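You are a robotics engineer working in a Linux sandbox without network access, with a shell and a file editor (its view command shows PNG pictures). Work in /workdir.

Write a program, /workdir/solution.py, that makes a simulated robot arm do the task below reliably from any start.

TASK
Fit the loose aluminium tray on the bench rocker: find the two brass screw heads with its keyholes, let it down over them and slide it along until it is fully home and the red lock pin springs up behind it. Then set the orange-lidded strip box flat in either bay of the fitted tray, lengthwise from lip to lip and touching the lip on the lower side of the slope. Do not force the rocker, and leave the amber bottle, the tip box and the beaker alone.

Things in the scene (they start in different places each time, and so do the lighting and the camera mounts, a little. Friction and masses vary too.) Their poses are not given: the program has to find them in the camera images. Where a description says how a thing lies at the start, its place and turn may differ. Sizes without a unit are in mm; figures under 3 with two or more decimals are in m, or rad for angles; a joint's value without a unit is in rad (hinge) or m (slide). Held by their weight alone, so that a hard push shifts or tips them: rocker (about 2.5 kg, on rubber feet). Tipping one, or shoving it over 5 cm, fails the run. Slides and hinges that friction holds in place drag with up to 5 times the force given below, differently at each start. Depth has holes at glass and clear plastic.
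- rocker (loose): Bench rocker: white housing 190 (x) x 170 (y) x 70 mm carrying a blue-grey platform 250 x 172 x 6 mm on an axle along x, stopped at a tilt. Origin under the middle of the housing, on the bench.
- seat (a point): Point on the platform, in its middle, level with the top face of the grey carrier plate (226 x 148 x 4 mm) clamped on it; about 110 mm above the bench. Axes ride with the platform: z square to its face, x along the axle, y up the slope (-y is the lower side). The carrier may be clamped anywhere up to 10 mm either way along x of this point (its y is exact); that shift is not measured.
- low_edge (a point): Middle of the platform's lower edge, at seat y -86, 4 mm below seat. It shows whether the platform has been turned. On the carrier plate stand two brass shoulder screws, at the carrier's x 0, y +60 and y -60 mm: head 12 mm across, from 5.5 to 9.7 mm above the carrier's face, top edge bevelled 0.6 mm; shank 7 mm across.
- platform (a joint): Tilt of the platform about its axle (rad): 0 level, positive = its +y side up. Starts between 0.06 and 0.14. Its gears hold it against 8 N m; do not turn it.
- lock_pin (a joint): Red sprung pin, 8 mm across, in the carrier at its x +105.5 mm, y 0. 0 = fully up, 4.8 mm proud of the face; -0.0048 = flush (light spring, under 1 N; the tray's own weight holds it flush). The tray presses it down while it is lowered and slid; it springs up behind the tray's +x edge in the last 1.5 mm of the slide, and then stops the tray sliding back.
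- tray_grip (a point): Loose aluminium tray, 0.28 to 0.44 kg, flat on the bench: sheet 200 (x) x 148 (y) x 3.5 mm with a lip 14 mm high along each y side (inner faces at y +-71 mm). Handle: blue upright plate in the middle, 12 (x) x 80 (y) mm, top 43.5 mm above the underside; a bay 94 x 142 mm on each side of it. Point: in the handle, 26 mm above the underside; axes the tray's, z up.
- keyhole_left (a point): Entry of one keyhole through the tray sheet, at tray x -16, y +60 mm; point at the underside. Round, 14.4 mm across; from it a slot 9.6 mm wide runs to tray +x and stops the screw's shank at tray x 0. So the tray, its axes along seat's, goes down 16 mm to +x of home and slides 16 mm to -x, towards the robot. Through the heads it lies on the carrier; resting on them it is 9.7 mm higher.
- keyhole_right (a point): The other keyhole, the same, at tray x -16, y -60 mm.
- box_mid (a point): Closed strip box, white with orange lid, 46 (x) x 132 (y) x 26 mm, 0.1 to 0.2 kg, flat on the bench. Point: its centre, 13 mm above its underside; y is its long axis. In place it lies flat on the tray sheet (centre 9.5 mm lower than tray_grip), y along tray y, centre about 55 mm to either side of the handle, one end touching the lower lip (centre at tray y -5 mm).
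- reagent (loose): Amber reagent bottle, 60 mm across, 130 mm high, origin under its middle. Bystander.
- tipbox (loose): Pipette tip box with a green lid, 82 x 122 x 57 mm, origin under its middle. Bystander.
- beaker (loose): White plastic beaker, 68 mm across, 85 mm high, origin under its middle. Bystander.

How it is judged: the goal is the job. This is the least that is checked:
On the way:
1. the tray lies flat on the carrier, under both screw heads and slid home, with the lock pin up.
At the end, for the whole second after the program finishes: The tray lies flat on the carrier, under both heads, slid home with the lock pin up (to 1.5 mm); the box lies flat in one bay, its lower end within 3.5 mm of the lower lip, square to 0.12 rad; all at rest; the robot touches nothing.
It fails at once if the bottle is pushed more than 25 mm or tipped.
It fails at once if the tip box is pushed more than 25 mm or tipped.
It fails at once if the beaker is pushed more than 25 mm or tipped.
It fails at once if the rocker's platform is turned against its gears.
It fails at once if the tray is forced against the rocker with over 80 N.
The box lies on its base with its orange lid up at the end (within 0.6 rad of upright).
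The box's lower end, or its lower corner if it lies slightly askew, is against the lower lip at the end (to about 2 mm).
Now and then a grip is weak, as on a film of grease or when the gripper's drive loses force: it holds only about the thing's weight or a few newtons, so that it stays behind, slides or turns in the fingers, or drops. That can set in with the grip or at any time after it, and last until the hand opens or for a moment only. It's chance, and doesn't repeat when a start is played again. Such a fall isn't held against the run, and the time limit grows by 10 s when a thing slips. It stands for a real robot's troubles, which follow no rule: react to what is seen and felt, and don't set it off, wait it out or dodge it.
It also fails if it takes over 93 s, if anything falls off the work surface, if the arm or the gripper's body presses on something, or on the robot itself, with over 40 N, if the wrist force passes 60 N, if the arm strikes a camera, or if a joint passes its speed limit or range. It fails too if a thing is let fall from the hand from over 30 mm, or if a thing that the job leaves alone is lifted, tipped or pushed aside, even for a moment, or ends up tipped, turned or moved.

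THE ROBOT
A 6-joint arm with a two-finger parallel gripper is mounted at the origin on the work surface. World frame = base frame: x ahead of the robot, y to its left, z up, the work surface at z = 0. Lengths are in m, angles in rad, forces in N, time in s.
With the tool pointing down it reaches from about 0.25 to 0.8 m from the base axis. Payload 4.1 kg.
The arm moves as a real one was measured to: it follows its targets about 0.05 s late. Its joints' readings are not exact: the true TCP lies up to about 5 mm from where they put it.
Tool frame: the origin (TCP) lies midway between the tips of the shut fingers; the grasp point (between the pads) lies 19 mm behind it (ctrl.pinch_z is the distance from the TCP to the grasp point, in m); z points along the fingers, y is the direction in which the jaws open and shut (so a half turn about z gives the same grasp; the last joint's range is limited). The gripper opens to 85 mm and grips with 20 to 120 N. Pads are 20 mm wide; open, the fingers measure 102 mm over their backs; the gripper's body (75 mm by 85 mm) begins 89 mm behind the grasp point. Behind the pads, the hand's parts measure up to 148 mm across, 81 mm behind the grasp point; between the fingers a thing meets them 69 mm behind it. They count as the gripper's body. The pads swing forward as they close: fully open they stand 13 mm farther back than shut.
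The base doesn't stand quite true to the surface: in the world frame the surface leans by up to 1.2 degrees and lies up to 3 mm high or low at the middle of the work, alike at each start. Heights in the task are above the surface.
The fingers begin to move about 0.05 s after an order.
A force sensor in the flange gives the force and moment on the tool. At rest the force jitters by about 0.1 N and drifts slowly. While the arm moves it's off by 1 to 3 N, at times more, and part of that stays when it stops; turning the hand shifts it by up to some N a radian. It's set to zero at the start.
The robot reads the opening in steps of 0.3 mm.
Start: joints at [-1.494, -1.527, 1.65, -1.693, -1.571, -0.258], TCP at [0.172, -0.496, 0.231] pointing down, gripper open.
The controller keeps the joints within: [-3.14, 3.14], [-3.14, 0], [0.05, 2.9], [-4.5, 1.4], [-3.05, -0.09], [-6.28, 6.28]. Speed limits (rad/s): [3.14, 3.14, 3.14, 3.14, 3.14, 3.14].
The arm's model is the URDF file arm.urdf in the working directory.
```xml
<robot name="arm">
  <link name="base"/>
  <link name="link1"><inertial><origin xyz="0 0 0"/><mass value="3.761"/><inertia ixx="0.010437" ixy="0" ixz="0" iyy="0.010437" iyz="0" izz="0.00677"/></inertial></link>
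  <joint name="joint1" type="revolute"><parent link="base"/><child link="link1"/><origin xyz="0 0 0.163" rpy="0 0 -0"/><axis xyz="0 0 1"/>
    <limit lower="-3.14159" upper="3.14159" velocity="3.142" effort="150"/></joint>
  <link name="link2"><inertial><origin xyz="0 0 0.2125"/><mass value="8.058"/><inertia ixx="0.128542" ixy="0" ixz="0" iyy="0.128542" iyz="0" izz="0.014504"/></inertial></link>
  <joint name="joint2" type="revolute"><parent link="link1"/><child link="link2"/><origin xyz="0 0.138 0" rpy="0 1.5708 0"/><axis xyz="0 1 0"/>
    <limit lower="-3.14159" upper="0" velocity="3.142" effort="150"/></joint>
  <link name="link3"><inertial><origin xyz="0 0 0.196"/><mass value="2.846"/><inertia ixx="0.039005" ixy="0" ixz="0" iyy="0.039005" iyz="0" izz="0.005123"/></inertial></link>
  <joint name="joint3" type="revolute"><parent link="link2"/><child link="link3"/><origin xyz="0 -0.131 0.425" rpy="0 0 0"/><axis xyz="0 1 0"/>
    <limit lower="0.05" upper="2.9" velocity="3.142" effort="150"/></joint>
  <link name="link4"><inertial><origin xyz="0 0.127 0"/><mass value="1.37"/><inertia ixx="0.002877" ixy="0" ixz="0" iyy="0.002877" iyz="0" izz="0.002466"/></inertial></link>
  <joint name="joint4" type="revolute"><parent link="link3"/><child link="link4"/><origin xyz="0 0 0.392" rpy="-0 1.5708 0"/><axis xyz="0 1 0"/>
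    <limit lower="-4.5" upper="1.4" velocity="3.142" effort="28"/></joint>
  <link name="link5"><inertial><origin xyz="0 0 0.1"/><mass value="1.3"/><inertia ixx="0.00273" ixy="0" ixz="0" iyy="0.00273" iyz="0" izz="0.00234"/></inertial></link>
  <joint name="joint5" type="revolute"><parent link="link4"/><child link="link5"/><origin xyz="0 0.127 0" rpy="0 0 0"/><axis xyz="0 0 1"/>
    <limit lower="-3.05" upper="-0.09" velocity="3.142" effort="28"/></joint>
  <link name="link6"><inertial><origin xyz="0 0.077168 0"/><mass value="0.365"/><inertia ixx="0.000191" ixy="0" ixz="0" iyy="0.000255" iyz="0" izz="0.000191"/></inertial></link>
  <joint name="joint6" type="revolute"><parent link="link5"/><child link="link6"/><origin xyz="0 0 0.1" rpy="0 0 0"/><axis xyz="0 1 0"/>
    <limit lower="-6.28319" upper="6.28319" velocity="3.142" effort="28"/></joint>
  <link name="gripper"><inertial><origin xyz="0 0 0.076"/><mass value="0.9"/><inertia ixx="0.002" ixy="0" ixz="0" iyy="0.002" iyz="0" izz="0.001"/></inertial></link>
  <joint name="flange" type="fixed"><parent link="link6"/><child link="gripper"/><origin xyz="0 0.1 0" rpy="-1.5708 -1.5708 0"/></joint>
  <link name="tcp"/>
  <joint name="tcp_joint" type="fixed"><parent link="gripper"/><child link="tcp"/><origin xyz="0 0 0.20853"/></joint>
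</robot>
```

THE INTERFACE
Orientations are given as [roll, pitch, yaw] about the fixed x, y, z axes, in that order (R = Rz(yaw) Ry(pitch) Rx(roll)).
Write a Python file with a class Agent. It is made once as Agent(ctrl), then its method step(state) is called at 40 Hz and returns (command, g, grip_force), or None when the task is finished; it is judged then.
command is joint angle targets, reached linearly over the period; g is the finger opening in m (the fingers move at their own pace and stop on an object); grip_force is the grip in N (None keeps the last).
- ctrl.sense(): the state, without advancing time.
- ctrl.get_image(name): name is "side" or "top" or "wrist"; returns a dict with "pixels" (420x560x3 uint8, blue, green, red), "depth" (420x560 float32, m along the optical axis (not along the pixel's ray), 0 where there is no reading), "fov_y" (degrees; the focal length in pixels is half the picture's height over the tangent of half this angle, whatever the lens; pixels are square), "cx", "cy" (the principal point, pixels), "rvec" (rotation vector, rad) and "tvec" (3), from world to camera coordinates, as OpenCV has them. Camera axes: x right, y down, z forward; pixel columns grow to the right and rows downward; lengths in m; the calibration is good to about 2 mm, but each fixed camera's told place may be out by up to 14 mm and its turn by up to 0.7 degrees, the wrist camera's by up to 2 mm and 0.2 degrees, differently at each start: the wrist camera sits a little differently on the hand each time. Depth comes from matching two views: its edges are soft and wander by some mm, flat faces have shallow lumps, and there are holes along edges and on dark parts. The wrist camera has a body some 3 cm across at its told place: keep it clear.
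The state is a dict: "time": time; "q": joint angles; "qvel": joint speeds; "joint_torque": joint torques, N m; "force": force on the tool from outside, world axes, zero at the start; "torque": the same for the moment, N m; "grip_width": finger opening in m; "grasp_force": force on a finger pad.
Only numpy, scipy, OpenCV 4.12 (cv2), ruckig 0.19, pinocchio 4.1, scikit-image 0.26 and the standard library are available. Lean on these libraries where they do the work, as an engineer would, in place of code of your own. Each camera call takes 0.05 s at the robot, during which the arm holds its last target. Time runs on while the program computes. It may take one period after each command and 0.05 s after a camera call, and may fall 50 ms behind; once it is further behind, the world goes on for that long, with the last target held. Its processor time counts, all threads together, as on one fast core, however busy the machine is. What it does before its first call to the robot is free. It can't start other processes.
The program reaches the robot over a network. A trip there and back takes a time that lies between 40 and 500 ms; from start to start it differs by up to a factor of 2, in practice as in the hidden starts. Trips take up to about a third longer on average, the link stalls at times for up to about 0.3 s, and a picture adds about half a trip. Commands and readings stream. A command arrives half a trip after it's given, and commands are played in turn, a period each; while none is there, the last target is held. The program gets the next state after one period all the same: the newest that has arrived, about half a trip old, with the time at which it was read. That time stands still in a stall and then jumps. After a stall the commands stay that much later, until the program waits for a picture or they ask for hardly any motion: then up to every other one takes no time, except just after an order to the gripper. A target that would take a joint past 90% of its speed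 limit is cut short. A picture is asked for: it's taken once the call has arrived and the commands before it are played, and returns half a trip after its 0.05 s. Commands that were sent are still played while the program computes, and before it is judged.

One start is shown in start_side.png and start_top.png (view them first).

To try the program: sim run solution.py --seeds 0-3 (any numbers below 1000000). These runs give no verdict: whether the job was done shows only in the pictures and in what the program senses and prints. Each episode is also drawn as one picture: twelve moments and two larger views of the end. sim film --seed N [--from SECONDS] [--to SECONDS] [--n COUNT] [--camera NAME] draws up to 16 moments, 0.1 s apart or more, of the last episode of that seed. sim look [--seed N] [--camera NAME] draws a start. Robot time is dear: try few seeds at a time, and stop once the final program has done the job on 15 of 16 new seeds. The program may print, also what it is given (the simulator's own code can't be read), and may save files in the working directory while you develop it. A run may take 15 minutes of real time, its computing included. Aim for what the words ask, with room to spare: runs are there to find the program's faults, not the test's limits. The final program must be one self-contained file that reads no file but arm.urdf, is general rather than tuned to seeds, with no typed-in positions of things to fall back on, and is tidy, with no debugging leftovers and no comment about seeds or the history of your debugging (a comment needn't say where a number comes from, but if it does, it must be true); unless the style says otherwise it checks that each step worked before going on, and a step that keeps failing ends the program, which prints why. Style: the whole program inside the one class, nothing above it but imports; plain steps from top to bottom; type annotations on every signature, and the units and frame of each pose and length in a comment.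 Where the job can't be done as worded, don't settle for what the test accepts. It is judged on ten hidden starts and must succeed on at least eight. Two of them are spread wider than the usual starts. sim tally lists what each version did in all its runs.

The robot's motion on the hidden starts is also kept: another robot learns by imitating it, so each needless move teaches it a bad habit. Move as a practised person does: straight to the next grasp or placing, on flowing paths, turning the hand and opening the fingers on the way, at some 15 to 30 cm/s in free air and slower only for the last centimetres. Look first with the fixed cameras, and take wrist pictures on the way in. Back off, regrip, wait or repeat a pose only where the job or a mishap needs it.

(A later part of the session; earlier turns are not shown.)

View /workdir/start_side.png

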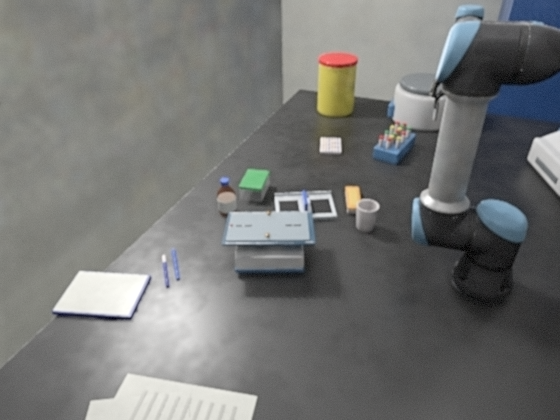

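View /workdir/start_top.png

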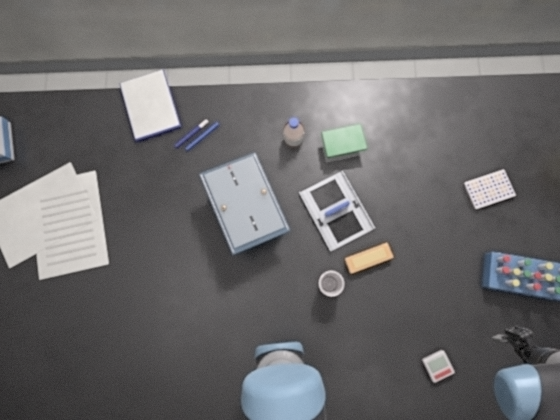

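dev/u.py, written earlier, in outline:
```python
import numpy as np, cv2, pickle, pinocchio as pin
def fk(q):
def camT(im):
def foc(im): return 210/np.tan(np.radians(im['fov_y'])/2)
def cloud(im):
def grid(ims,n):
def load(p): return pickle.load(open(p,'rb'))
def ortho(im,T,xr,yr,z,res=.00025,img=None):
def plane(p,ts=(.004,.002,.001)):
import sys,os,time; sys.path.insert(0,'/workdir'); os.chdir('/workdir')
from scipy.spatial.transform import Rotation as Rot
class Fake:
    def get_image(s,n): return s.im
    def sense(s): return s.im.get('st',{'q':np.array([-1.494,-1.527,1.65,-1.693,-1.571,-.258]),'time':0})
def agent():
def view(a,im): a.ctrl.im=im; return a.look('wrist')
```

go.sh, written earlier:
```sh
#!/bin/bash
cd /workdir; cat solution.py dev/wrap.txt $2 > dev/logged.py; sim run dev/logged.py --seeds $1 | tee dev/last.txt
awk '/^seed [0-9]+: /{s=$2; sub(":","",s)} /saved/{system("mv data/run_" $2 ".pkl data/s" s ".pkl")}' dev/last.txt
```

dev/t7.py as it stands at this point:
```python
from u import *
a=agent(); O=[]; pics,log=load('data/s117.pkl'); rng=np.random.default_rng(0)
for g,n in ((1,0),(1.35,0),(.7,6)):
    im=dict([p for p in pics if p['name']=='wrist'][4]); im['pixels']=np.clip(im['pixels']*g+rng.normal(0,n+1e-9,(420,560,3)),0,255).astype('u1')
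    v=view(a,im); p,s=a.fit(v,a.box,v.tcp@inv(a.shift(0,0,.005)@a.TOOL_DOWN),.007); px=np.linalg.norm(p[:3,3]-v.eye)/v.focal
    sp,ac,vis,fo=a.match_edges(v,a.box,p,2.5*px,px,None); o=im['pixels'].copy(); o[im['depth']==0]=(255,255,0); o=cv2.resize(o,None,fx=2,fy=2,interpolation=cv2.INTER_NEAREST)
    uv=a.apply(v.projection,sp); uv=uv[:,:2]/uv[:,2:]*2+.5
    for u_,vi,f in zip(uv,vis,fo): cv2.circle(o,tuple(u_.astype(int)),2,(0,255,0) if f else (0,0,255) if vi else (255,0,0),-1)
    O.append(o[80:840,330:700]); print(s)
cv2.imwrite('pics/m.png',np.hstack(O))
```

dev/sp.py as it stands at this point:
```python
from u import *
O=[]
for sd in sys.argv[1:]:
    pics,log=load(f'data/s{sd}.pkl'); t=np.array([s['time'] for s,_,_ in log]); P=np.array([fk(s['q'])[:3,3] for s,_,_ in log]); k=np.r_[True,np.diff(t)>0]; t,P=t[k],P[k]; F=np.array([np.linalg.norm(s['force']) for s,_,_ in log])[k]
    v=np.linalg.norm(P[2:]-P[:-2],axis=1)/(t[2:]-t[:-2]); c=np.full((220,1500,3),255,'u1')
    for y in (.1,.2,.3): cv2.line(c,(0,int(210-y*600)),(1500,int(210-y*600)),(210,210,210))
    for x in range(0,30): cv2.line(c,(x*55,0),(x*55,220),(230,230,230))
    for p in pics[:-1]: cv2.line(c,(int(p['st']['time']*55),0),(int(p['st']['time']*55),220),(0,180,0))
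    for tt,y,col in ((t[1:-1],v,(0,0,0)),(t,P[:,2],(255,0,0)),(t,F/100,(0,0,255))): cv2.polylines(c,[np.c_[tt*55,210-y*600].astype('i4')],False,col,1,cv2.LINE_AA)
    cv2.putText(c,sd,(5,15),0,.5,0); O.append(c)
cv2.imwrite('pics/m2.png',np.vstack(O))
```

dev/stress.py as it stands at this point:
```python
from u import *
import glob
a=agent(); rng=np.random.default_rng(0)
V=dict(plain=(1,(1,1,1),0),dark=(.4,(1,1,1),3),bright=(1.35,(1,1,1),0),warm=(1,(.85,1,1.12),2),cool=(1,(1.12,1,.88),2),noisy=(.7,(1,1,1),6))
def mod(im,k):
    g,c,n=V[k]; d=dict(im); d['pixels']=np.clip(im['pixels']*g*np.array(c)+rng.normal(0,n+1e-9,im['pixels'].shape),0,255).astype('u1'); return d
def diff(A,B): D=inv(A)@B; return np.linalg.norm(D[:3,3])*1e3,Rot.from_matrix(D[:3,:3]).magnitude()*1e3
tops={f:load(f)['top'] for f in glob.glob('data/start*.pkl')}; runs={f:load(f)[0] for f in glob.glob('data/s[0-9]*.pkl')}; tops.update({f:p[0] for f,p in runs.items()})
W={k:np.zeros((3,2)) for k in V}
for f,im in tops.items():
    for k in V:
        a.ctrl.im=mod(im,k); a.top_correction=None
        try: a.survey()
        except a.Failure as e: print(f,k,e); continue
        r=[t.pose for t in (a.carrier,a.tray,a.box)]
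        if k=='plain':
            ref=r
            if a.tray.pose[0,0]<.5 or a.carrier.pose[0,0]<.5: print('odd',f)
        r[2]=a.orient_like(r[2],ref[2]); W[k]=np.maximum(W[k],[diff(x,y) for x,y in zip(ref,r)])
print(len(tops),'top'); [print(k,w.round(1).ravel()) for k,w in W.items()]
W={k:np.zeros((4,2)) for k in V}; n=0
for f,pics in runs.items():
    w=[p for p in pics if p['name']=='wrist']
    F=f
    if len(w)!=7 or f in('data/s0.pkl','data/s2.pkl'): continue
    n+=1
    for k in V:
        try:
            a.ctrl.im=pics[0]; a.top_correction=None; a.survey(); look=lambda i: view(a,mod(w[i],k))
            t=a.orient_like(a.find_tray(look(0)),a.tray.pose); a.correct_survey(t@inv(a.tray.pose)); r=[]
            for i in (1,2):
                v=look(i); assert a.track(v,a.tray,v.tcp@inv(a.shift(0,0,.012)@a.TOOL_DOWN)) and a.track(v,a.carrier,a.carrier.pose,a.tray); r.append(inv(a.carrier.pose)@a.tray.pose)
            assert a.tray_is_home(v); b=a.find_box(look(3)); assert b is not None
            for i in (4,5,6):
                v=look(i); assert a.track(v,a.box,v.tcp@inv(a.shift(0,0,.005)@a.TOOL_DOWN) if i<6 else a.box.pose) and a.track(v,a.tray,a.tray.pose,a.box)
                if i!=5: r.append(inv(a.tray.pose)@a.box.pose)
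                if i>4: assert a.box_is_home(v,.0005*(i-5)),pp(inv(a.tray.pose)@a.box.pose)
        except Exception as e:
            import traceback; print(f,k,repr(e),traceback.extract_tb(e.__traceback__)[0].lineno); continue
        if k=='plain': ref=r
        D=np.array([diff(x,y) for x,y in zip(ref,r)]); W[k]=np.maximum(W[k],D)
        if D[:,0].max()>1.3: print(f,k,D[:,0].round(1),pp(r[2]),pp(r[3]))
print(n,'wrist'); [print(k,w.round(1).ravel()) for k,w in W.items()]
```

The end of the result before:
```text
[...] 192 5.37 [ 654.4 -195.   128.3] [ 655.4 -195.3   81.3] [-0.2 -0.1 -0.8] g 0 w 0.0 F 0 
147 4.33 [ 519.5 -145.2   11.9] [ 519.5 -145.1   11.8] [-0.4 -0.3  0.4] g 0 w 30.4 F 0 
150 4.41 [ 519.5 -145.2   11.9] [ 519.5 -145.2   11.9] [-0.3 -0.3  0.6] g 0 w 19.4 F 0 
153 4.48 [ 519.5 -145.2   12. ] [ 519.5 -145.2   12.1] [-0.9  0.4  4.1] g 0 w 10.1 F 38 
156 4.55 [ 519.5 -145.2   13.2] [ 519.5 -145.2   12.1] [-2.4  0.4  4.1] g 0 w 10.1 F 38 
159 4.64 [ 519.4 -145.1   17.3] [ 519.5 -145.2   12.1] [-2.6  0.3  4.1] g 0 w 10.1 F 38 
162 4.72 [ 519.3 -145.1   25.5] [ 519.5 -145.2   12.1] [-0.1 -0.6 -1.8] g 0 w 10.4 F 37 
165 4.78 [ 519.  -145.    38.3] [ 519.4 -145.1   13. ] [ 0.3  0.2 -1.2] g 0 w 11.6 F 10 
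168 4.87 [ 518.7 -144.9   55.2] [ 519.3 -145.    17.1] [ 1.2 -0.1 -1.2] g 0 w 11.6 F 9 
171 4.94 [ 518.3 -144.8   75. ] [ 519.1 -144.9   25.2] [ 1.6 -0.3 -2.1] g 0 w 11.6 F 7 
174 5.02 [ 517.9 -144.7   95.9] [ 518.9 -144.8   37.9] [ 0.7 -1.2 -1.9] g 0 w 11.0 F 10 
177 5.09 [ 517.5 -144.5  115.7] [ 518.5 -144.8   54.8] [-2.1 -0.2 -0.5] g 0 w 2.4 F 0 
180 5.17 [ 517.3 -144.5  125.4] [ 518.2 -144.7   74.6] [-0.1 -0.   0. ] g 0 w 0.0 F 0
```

```bash
cd /workdir; md5sum solution.py; sim run solution.py --seeds 200-203
```

```text
3e57e5adb70ed7901b896a79985ae461  solution.py
seed 200: ran (22.49 s, 0.18 s of it while the program computed)
  peaks (forces smoothed over 0.04 s; joint_speed as a share of its limit): {'wrist_N': 10.64, 'joint_speed': 0.3}
  printed:
    Done: the tray is home and the box lies against its lower lip.
seed 201: ran (23.19 s, 0.28 s of it while the program computed)
  peaks (forces smoothed over 0.04 s; joint_speed as a share of its limit): {'wrist_N': 12.76, 'joint_speed': 0.3}
  printed:
    Done: the tray is home and the box lies against its lower lip.
seed 202: ran (22.57 s, 0.12 s of it while the program computed)
  peaks (forces smoothed over 0.04 s; joint_speed as a share of its limit): {'wrist_N': 9.53, 'joint_speed': 0.24}
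  printed:
    Done: the tray is home and the box lies against its lower lip.
seed 203: ran (24.4 s, 0.15 s of it while the program computed)
  peaks (forces smoothed over 0.04 s; joint_speed as a share of its limit): {'wrist_N': 9.52, 'joint_speed': 0.35}
  printed:
    Done: the tray is home and the box lies against its lower lip.
seed 200 drawn, picture: /workdir/pics/film_47_200.png
seed 201 drawn, picture: /workdir/pics/film_47_201.png
seed 202 drawn, picture: /workdir/pics/film_47_202.png
seed 203 drawn, picture: /workdir/pics/film_47_203.png
4 run
```

View /workdir/pics/film_47_201.png

```bash
cd /workdir; sim run solution.py --seeds 204-209 | grep -v 'printed:'
```

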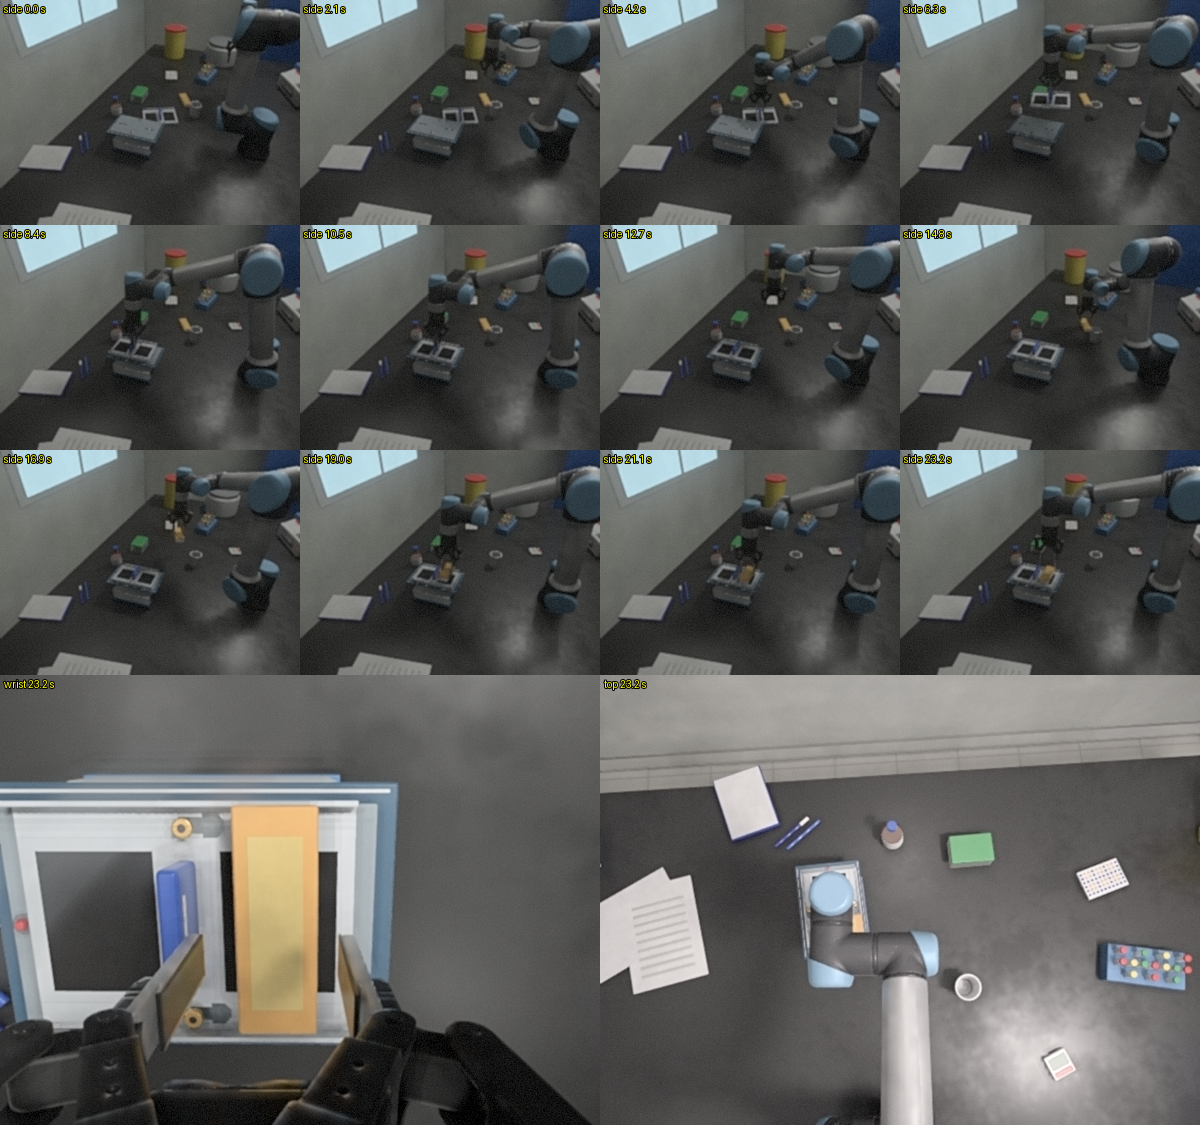

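```text
seed 204: ran (24.23 s, 0.22 s of it while the program computed)
  peaks (forces smoothed over 0.04 s; joint_speed as a share of its limit): {'wrist_N': 10.15, 'joint_speed': 0.35}
    Done: the tray is home and the box lies against its lower lip.
seed 205: ran (23.26 s, 0.25 s of it while the program computed)
  peaks (forces smoothed over 0.04 s; joint_speed as a share of its limit): {'wrist_N': 9.23, 'joint_speed': 0.34}
    Done: the tray is home and the box lies against its lower lip.
seed 206: ran (24.17 s, 0.19 s of it while the program computed)
  peaks (forces smoothed over 0.04 s; joint_speed as a share of its limit): {'wrist_N': 12.08, 'joint_speed': 0.35}
    Done: the tray is home and the box lies against its lower lip.
seed 207: ran (23.99 s, 0.15 s of it while the program computed)
  peaks (forces smoothed over 0.04 s; joint_speed as a share of its limit): {'wrist_N': 10.83, 'joint_speed': 0.26}
    Done: the tray is home and the box lies against its lower lip.
seed 208: ran (23.72 s, 0.07 s of it while the program computed)
  peaks (forces smoothed over 0.04 s; joint_speed as a share of its limit): {'wrist_N': 11.64, 'joint_speed': 0.3}
    Done: the tray is home and the box lies against its lower lip.
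seed 209: ran (23.82 s, 0.07 s of it while the program computed)
  peaks (forces smoothed over 0.04 s; joint_speed as a share of its limit): {'wrist_N': 11.77, 'joint_speed': 0.28}
    Done: the tray is home and the box lies against its lower lip.
seed 204 drawn, picture: /workdir/pics/film_53_204.png
seed 205 drawn, picture: /workdir/pics/film_53_205.png
seed 206 drawn, picture: /workdir/pics/film_53_206.png
seed 207 drawn, picture: /workdir/pics/film_53_207.png
seed 208 drawn, picture: /workdir/pics/film_53_208.png
seed 209 drawn, picture: /workdir/pics/film_53_209.png
6 run
```

```bash
cd /workdir; sim run solution.py --seeds 210-215 | grep -v 'printed:\|drawn'; sim tally | tail -n 12; md5sum solution.py; cd dev; python - <<'E'
from u import *
import glob
W=[];T=[]
for s in range(200,216):
    f=cv2.imread(glob.glob(f'pics/film_*_{s}.png')[0]); w=f[755:1065,:600].copy(); cv2.putText(w,str(s),(5,20),0,.7,(0,255,255),2); W.append(cv2.resize(w,None,fx=.8,fy=.8,interpolation=cv2.INTER_AREA))
    T.append(np.hstack([cv2.resize(x[60:180,85:235],None,fx=1.6,fy=1.6,interpolation=cv2.INTER_CUBIC) for x in (f[:225,:300],f[450:675,900:])]))
cv2.imwrite('pics/m.png',grid(W,4)); cv2.imwrite('pics/m2.png',grid(T,4))
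E
```

View /workdir/pics/m.png

View /workdir/pics/m2.png

```text
seed 210: ran (23.16 s, 0.2 s of it while the program computed)
  peaks (forces smoothed over 0.04 s; joint_speed as a share of its limit): {'wrist_N': 9.81, 'joint_speed': 0.43}
    Done: the tray is home and the box lies against its lower lip.
seed 211: ran (22.78 s, 0.18 s of it while the program computed)
  peaks (forces smoothed over 0.04 s; joint_speed as a share of its limit): {'wrist_N': 11.42, 'joint_speed': 0.23}
    Done: the tray is home and the box lies against its lower lip.
seed 212: ran (22.59 s, 0.22 s of it while the program computed)
  peaks (forces smoothed over 0.04 s; joint_speed as a share of its limit): {'wrist_N': 12.08, 'joint_speed': 0.23}
    Done: the tray is home and the box lies against its lower lip.
seed 213: ran (23.81 s, 0.28 s of it while the program computed)
  peaks (forces smoothed over 0.04 s; joint_speed as a share of its limit): {'wrist_N': 14.49, 'joint_speed': 0.36}
    Done: the tray is home and the box lies against its lower lip.
seed 214: ran (22.09 s, 0.09 s of it while the program computed)
  peaks (forces smoothed over 0.04 s; joint_speed as a share of its limit): {'wrist_N': 9.45, 'joint_speed': 0.25}
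    Done: the tray is home and the box lies against its lower lip.
seed 215: ran (40.36 s, 0.25 s of it while the program computed)
  peaks (forces smoothed over 0.04 s; joint_speed as a share of its limit): {'wrist_N': 12.06, 'joint_speed': 0.47}
    Setback at 10.8 s: the tray does not slide home.
    Setback at 15.3 s: the tray does not slide home.
    Setback at 19.4 s: the tray does not slide home.
    Setback at 23.5 s: the tray does not slide home.
    Done: the tray is home and the box lies against its lower lip.
6 run
version 3, dev/logged.py: 2 runs, on seeds 0-1; peak wrist force 19 N, highest fall 0 mm, largest shift of a thing to be left alone 0 mm
version 4, dev/grab.py: 12 runs, on seeds 105,114,117,120-121,136-137,139,145,147,152,159; peak wrist force 0 N, highest fall 0 mm, largest shift of a thing to be left alone 0 mm
version 5, dev/logged.py: 3 runs, on seeds 0-2; peak wrist force 15 N, highest fall 0 mm, largest shift of a thing to be left alone 1 mm
version 6, dev/logged.py: 4 runs, on seeds 3-6; peak wrist force 13 N, highest fall 0 mm, largest shift of a thing to be left alone 1 mm
version 7, dev/logged.py: 1 runs, on seeds 10; peak wrist force 10 N, highest fall 142 mm, largest shift of a thing to be left alone 0 mm
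version 8, dev/logged.py: 1 runs, on seeds 11; peak wrist force 6 N, highest fall 43 mm, largest shift of a thing to be left alone 0 mm
version 9, dev/logged.py: 1 runs, on seeds 12; peak wrist force 60 N, highest fall 35 mm, largest shift of a thing to be left alone 0 mm
version 10, dev/logged.py: 1 runs, on seeds 12; peak wrist force 11 N, highest fall 36 mm, largest shift of a thing to be left alone 0 mm
version 11, dev/logged.py: 1 runs, on seeds 13; peak wrist force 47 N, highest fall 38 mm, largest shift of a thing to be left alone 0 mm
version 12, dev/logged.py: 1 runs, on seeds 14; peak wrist force 47 N, highest fall 40 mm, largest shift of a thing to be left alone 0 mm
version 13, dev/logged.py: 6 runs, on seeds 117,120,136-137,145,152; peak wrist force 11 N, highest fall 0 mm, largest shift of a thing to be left alone 0 mm
version 14, solution.py as it stands: 16 runs, on seeds 200-215; peak wrist force 14 N, highest fall 0 mm, largest shift of a thing to be left alone 1 mm
3e57e5adb70ed7901b896a79985ae461  solution.py
```

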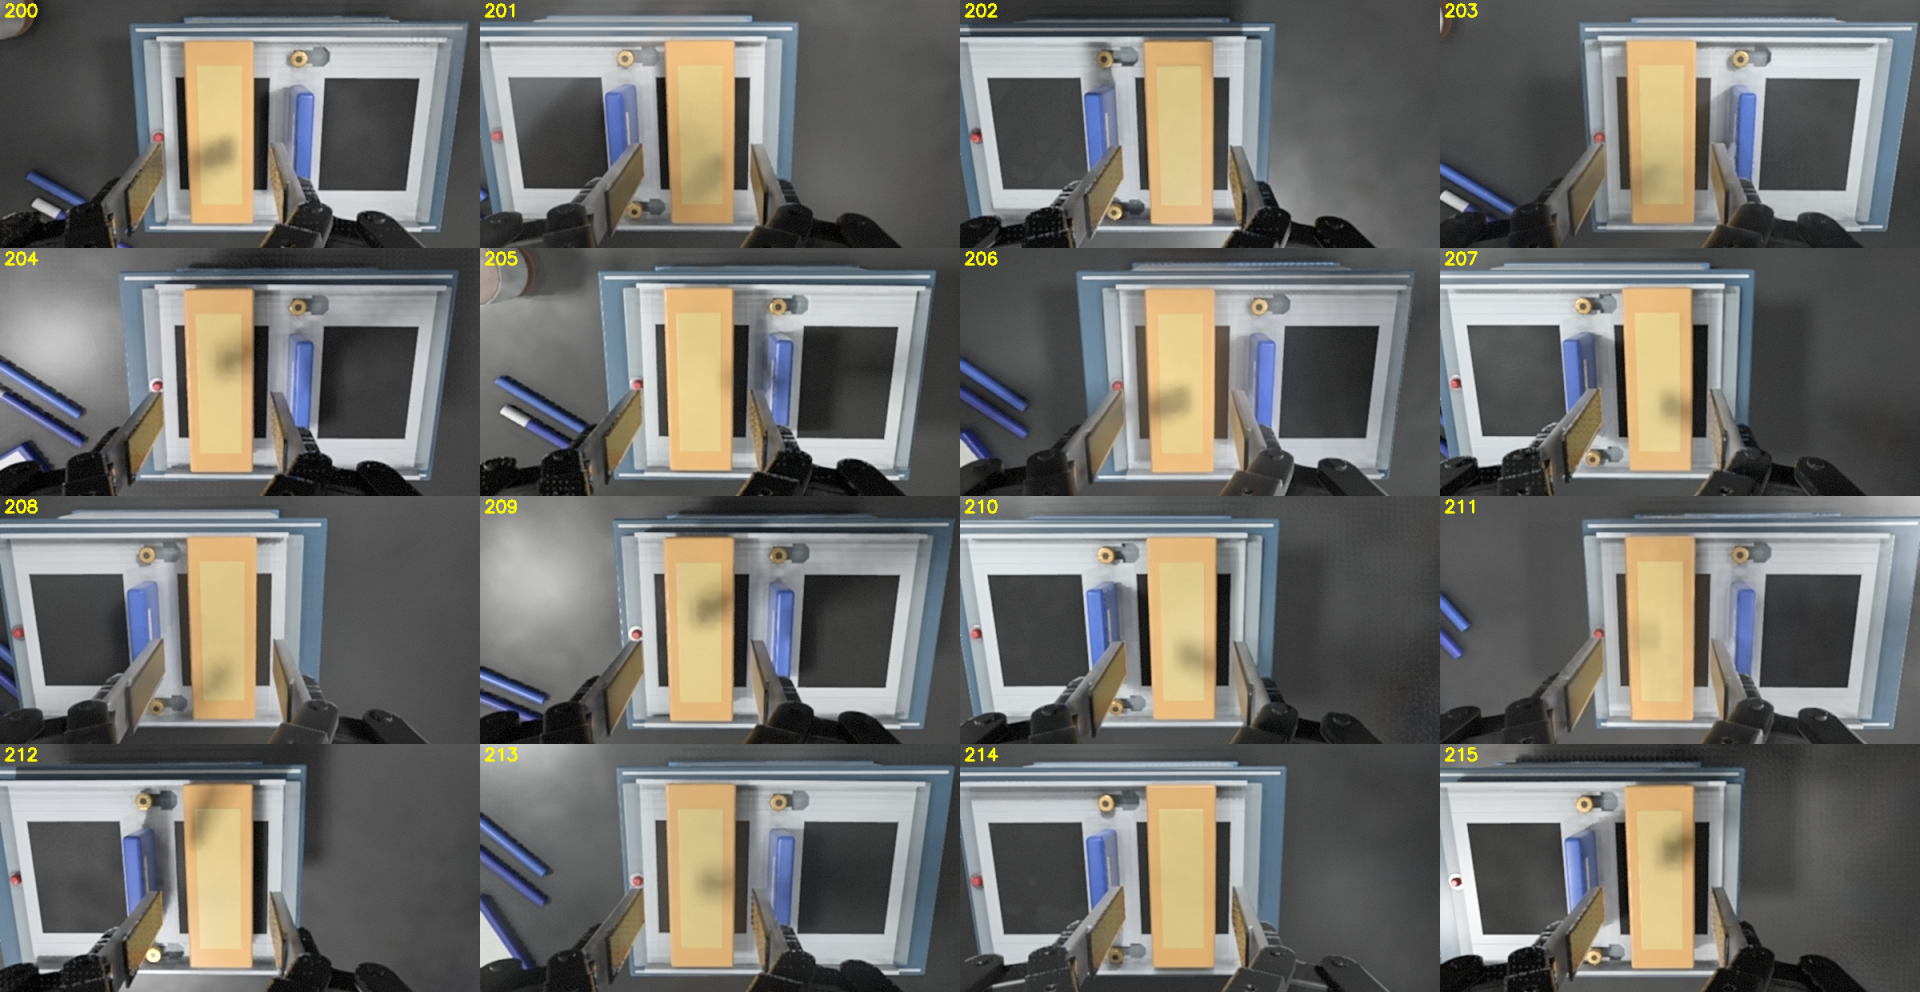

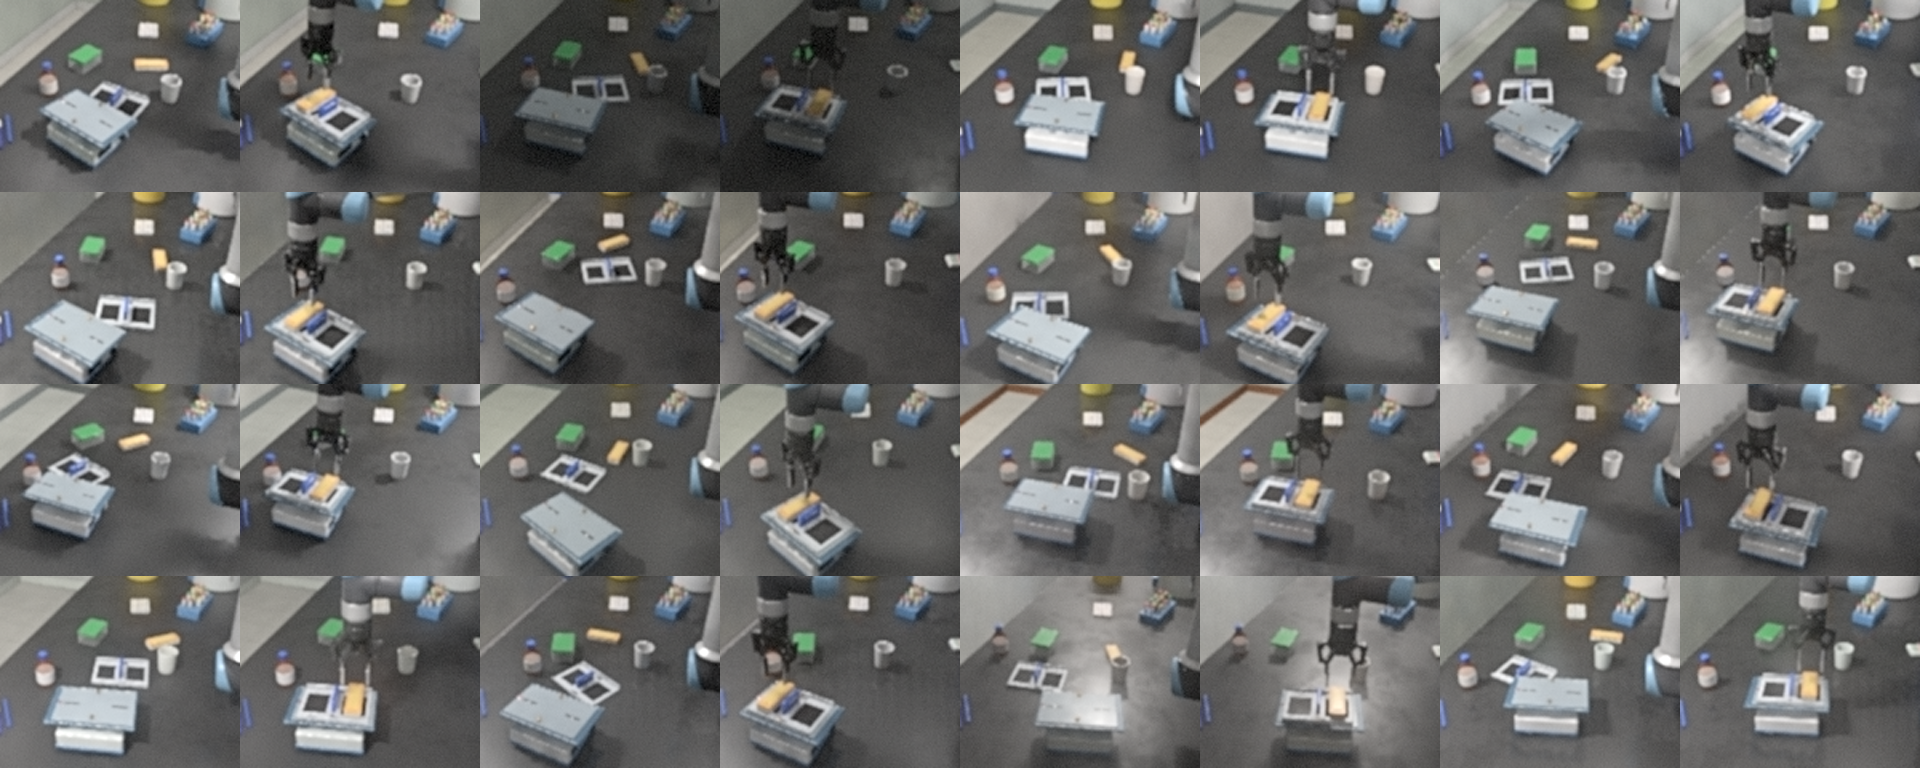

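```bash
cd /workdir; dev/go.sh 215 dev/wrap2.txt | cut -c1-150; cd dev; cat > t8.py <<'E'
from u import *
import glob
a=agent(); O=[]
for f in sorted(glob.glob('data/s[0-9]*.pkl')):
    pics,log=load(f); a.ctrl.im=pics[0]; a.top_correction=None; a.survey(); t=a.orient_like(a.find_tray(view(a,pics[1])),a.tray.pose); a.correct_survey(t@inv(a.tray.pose)); c0=None; n=0; out=''
    for im in pics[2:]:
        if im['name']!='wrist' or not .005<im['st']['grip_width']<.02: continue
        v=view(a,im)
        if not(a.track(v,a.tray,v.tcp@inv(a.shift(0,0,.011)@a.TOOL_DOWN)) and a.track(v,a.carrier,a.carrier.pose,a.tray)): continue
        rel=inv(a.carrier.pose)@a.tray.pose
        if rel[2,3]>.02: c0=a.carrier.pose
        if abs(rel[0,3])<.003 and n<3:
            n+=1; sp=a.apply(a.carrier.pose,a.patch((.1035,.1075),(-.002,.002),.0048,.001)); L=a.sample(v,v.light,sp); h=a.apply(inv(a.carrier.pose),a.sample(v,v.cloud,sp))[:,2]
            print(f,a.tray_is_home(v),'x %.2f'%(rel[0,3]*1e3),np.median(L,0).round(2),'red share %.2f'%np.mean(L[:,2]>1.4*L[:,:2].max(1)),'h %.1f'%(np.nanmedian(h)*1e3),'nan',np.isnan(h).sum(),'moved',pp(inv(c0)@a.carrier.pose)[:27])
            if f=='data/s215.pkl' or n==1 and len(O)<6:
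                c=a.apply(v.projection,sp[12]); u_,w=(c[:2]/c[2]).astype(int); O.append(cv2.resize(im['pixels'][w-25:w+25,u_-25:u_+25],None,fx=6,fy=6,interpolation=cv2.INTER_CUBIC))
    if c0 is not None and f!='data/s11.pkl':
        v=view(a,[p for p in pics if p['name']=='wrist'][-1]); a.track(v,a.tray,a.tray.pose); a.track(v,a.carrier,a.carrier.pose,a.tray); print('      end shift',pp(inv(c0)@a.carrier.pose))
cv2.imwrite('pics/m.png',grid(O,5))
E
python t8.py
```

View /workdir/pics/m.png

```text
seed 215: ran (23.68 s, 0.06 s of it while the program computed)
  peaks (forces smoothed over 0.04 s; joint_speed as a share of its limit): {'wrist_N': 11.31, 'joint_speed': 0.47}
  printed:
      7.2 tray   22.30   24.23   44.71 |   2.3   -2.6    3.0 hand   -1.04    0.10   12.24 |  -2.1  False c0.99 t0.99 b1.00 t1.00 t0.99 c0.94
     10.3 tray   -0.75    0.52    0.55 |   0.7   -2.8    0.3 hand   -1.30    0.14   12.19 |  -2.3  False t0.98 c0.99
     10.8 tray   -0.75    0.47    0.61 |   3.8   -2.5    0.1 hand   -1.36    0.14   12.23 |  -5.2  True t0.98 c0.99
     18.9 box   -54.91    0.72   39.63 |   8.2    1.7    2.9 hand   -0.82   -1.26    5.41 |  -5.1  False b1.00 b1.00 t0.91
     20.8 box   -54.84   -5.44    3.73 |   4.6   -4.2   -0.1 hand   -1.04   -0.82    5.46 |  -8.7  True b1.00 t0.95
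     22.1 box   -54.89   -5.93    3.47 |  -2.6   -0.6    1.5 hand   -1.04   -0.82    5.46 |  -8.7  True b1.00 t0.97
    Done: the tray is home and the box lies against its lower lip.
    saved 8743
seed 215 drawn, picture: /workdir/pics/film_60_215.png
1 run
data/s0.pkl True x -0.75 [0.19 0.2  0.8 ] red share 1.00 h 4.5 nan 0 moved    -0.32    -0.36    -0.03 
      end shift     0.30     0.31    -0.42 |    -0.7     -0.3     -0.1
data/s1.pkl True x -0.90 [0.19 0.2  0.85] red share 1.00 h 5.0 nan 0 moved    -0.61    -0.51    -0.22 
data/s1.pkl True x -0.90 [0.18 0.2  0.87] red share 1.00 h 4.8 nan 0 moved    -0.80    -0.44    -0.41 
      end shift    -0.69    -1.15     0.21 |    -0.7      0.2      2.2
data/s10.pkl True x -0.58 [0.2  0.22 0.74] red share 1.00 h 4.9 nan 0 moved    -0.36    -0.33    -0.06 
      end shift     0.06     0.23    -0.27 |    -0.4      0.3      0.6
data/s117.pkl True x -0.66 [0.22 0.23 0.78] red share 1.00 h 4.6 nan 0 moved    -0.34    -0.29     0.07 
      end shift     0.14     0.36    -0.10 |    -0.1     -0.2     -0.3
data/s12.pkl True x -0.65 [0.21 0.21 0.75] red share 1.00 h 4.6 nan 0 moved    -0.15    -0.26     0.12 
      end shift     0.45    -0.92     0.36 |    -0.1     -0.2      0.3
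data/s120.pkl True x -0.53 [0.1  0.1  0.41] red share 1.00 h 4.8 nan 0 moved    -0.46    -0.38    -0.10 
      end shift    -0.08    -1.37     0.21 |     0.0      0.0      1.5
data/s13.pkl True x -0.69 [0.28 0.28 0.92] red share 1.00 h 4.7 nan 0 moved    -0.34    -0.26    -0.63 
      end shift     0.16     0.31    -0.47 |    -1.7      0.4      0.6
data/s136.pkl True x -0.53 [0.17 0.18 0.83] red share 1.00 h 4.5 nan 0 moved    -0.39    -0.43     0.01 
      end shift     0.22     0.18    -0.24 |    -0.6      0.4     -0.7
data/s137.pkl True x -0.79 [0.28 0.28 0.77] red share 0.92 h 4.3 nan 0 moved    -0.35    -0.38    -0.45 
      end shift     0.16     0.18    -0.38 |    -0.7     -0.0     -0.3
data/s14.pkl True x -0.63 [0.25 0.25 0.95] red share 1.00 h 5.0 nan 0 moved    -0.72    -0.23    -0.16 
      end shift    -0.16    -1.13     0.19 |    -0.2      0.7      0.2
data/s145.pkl True x -0.50 [0.14 0.15 0.55] red share 1.00 h 5.2 nan 0 moved    -0.40    -0.47    -0.12 
      end shift     0.18     0.25    -0.22 |    -0.1     -0.1      0.1
data/s152.pkl True x -0.66 [0.24 0.25 0.95] red share 1.00 h 4.6 nan 0 moved    -0.49    -0.41    -0.17 
      end shift    -0.16    -1.42     0.05 |    -0.4      0.1      0.1
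data/s2.pkl True x -0.52 [0.21 0.21 0.79] red share 1.00 h 4.4 nan 0 moved    -0.70    -0.41     0.23 
      end shift    -0.43     0.41    -0.01 |     0.2      0.4      0.0
data/s215.pkl False x -0.75 [0.84 0.86 1.11] red share 0.36 h 4.8 nan 0 moved    -0.34    -0.55    -0.09 
data/s215.pkl True x -0.74 [0.73 0.73 1.03] red share 0.40 h 5.2 nan 0 moved    -0.73    -0.73    -0.24 
      end shift    -0.46    -1.29     0.24 |    -0.7      0.1      1.8
data/s3.pkl True x -0.66 [0.49 0.51 1.  ] red share 0.92 h 4.8 nan 0 moved    -0.42    -0.36    -0.22 
      end shift     0.04    -1.04     0.24 |    -0.6      0.7      1.4
data/s4.pkl True x -0.53 [0.25 0.25 1.05] red share 1.00 h 4.4 nan 0 moved    -0.01    -0.39     0.27 
      end shift     0.48     0.35    -0.05 |     0.5     -0.3      0.0
data/s5.pkl True x -0.55 [0.2  0.2  0.83] red share 1.00 h 4.6 nan 0 moved    -0.50    -0.36    -0.04 
      end shift    -0.13     0.39    -0.21 |    -0.3      0.3     -0.3
data/s6.pkl True x -0.42 [0.14 0.15 0.65] red share 1.00 h 4.8 nan 0 moved    -0.62    -0.19     0.22 
      end shift    -0.18    -0.81     0.29 |     0.0     -0.0     -0.2
```

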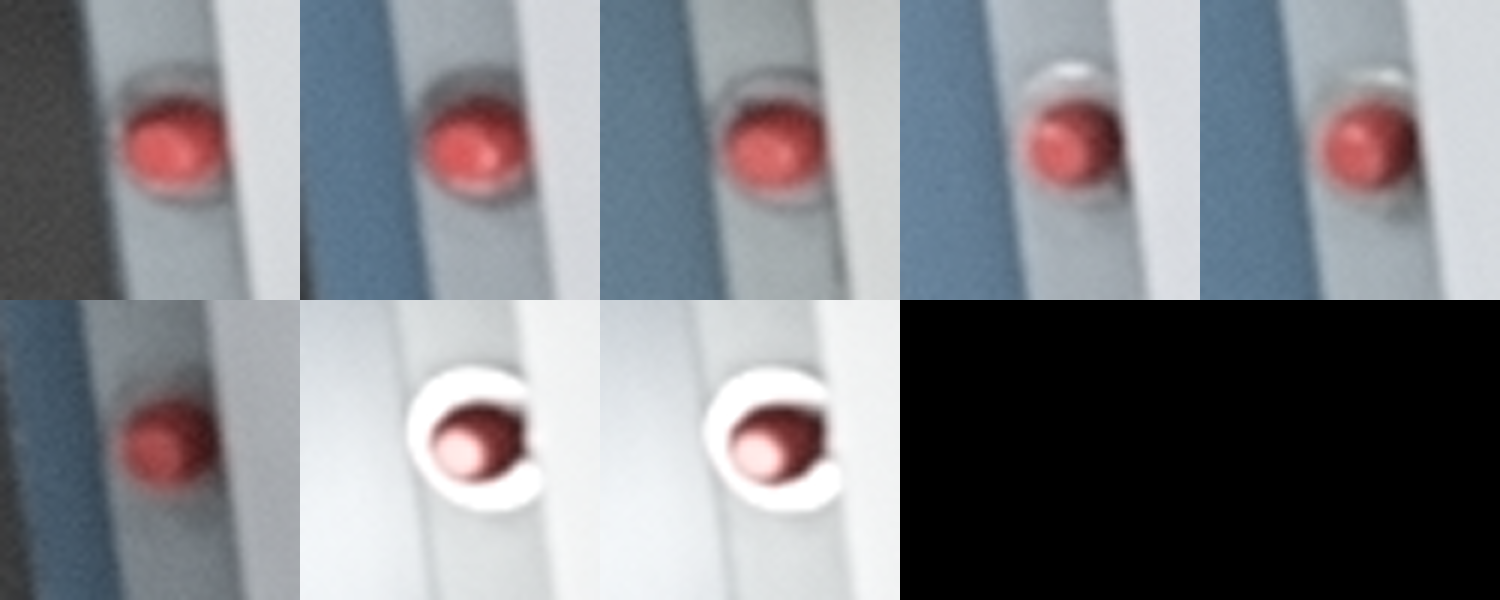

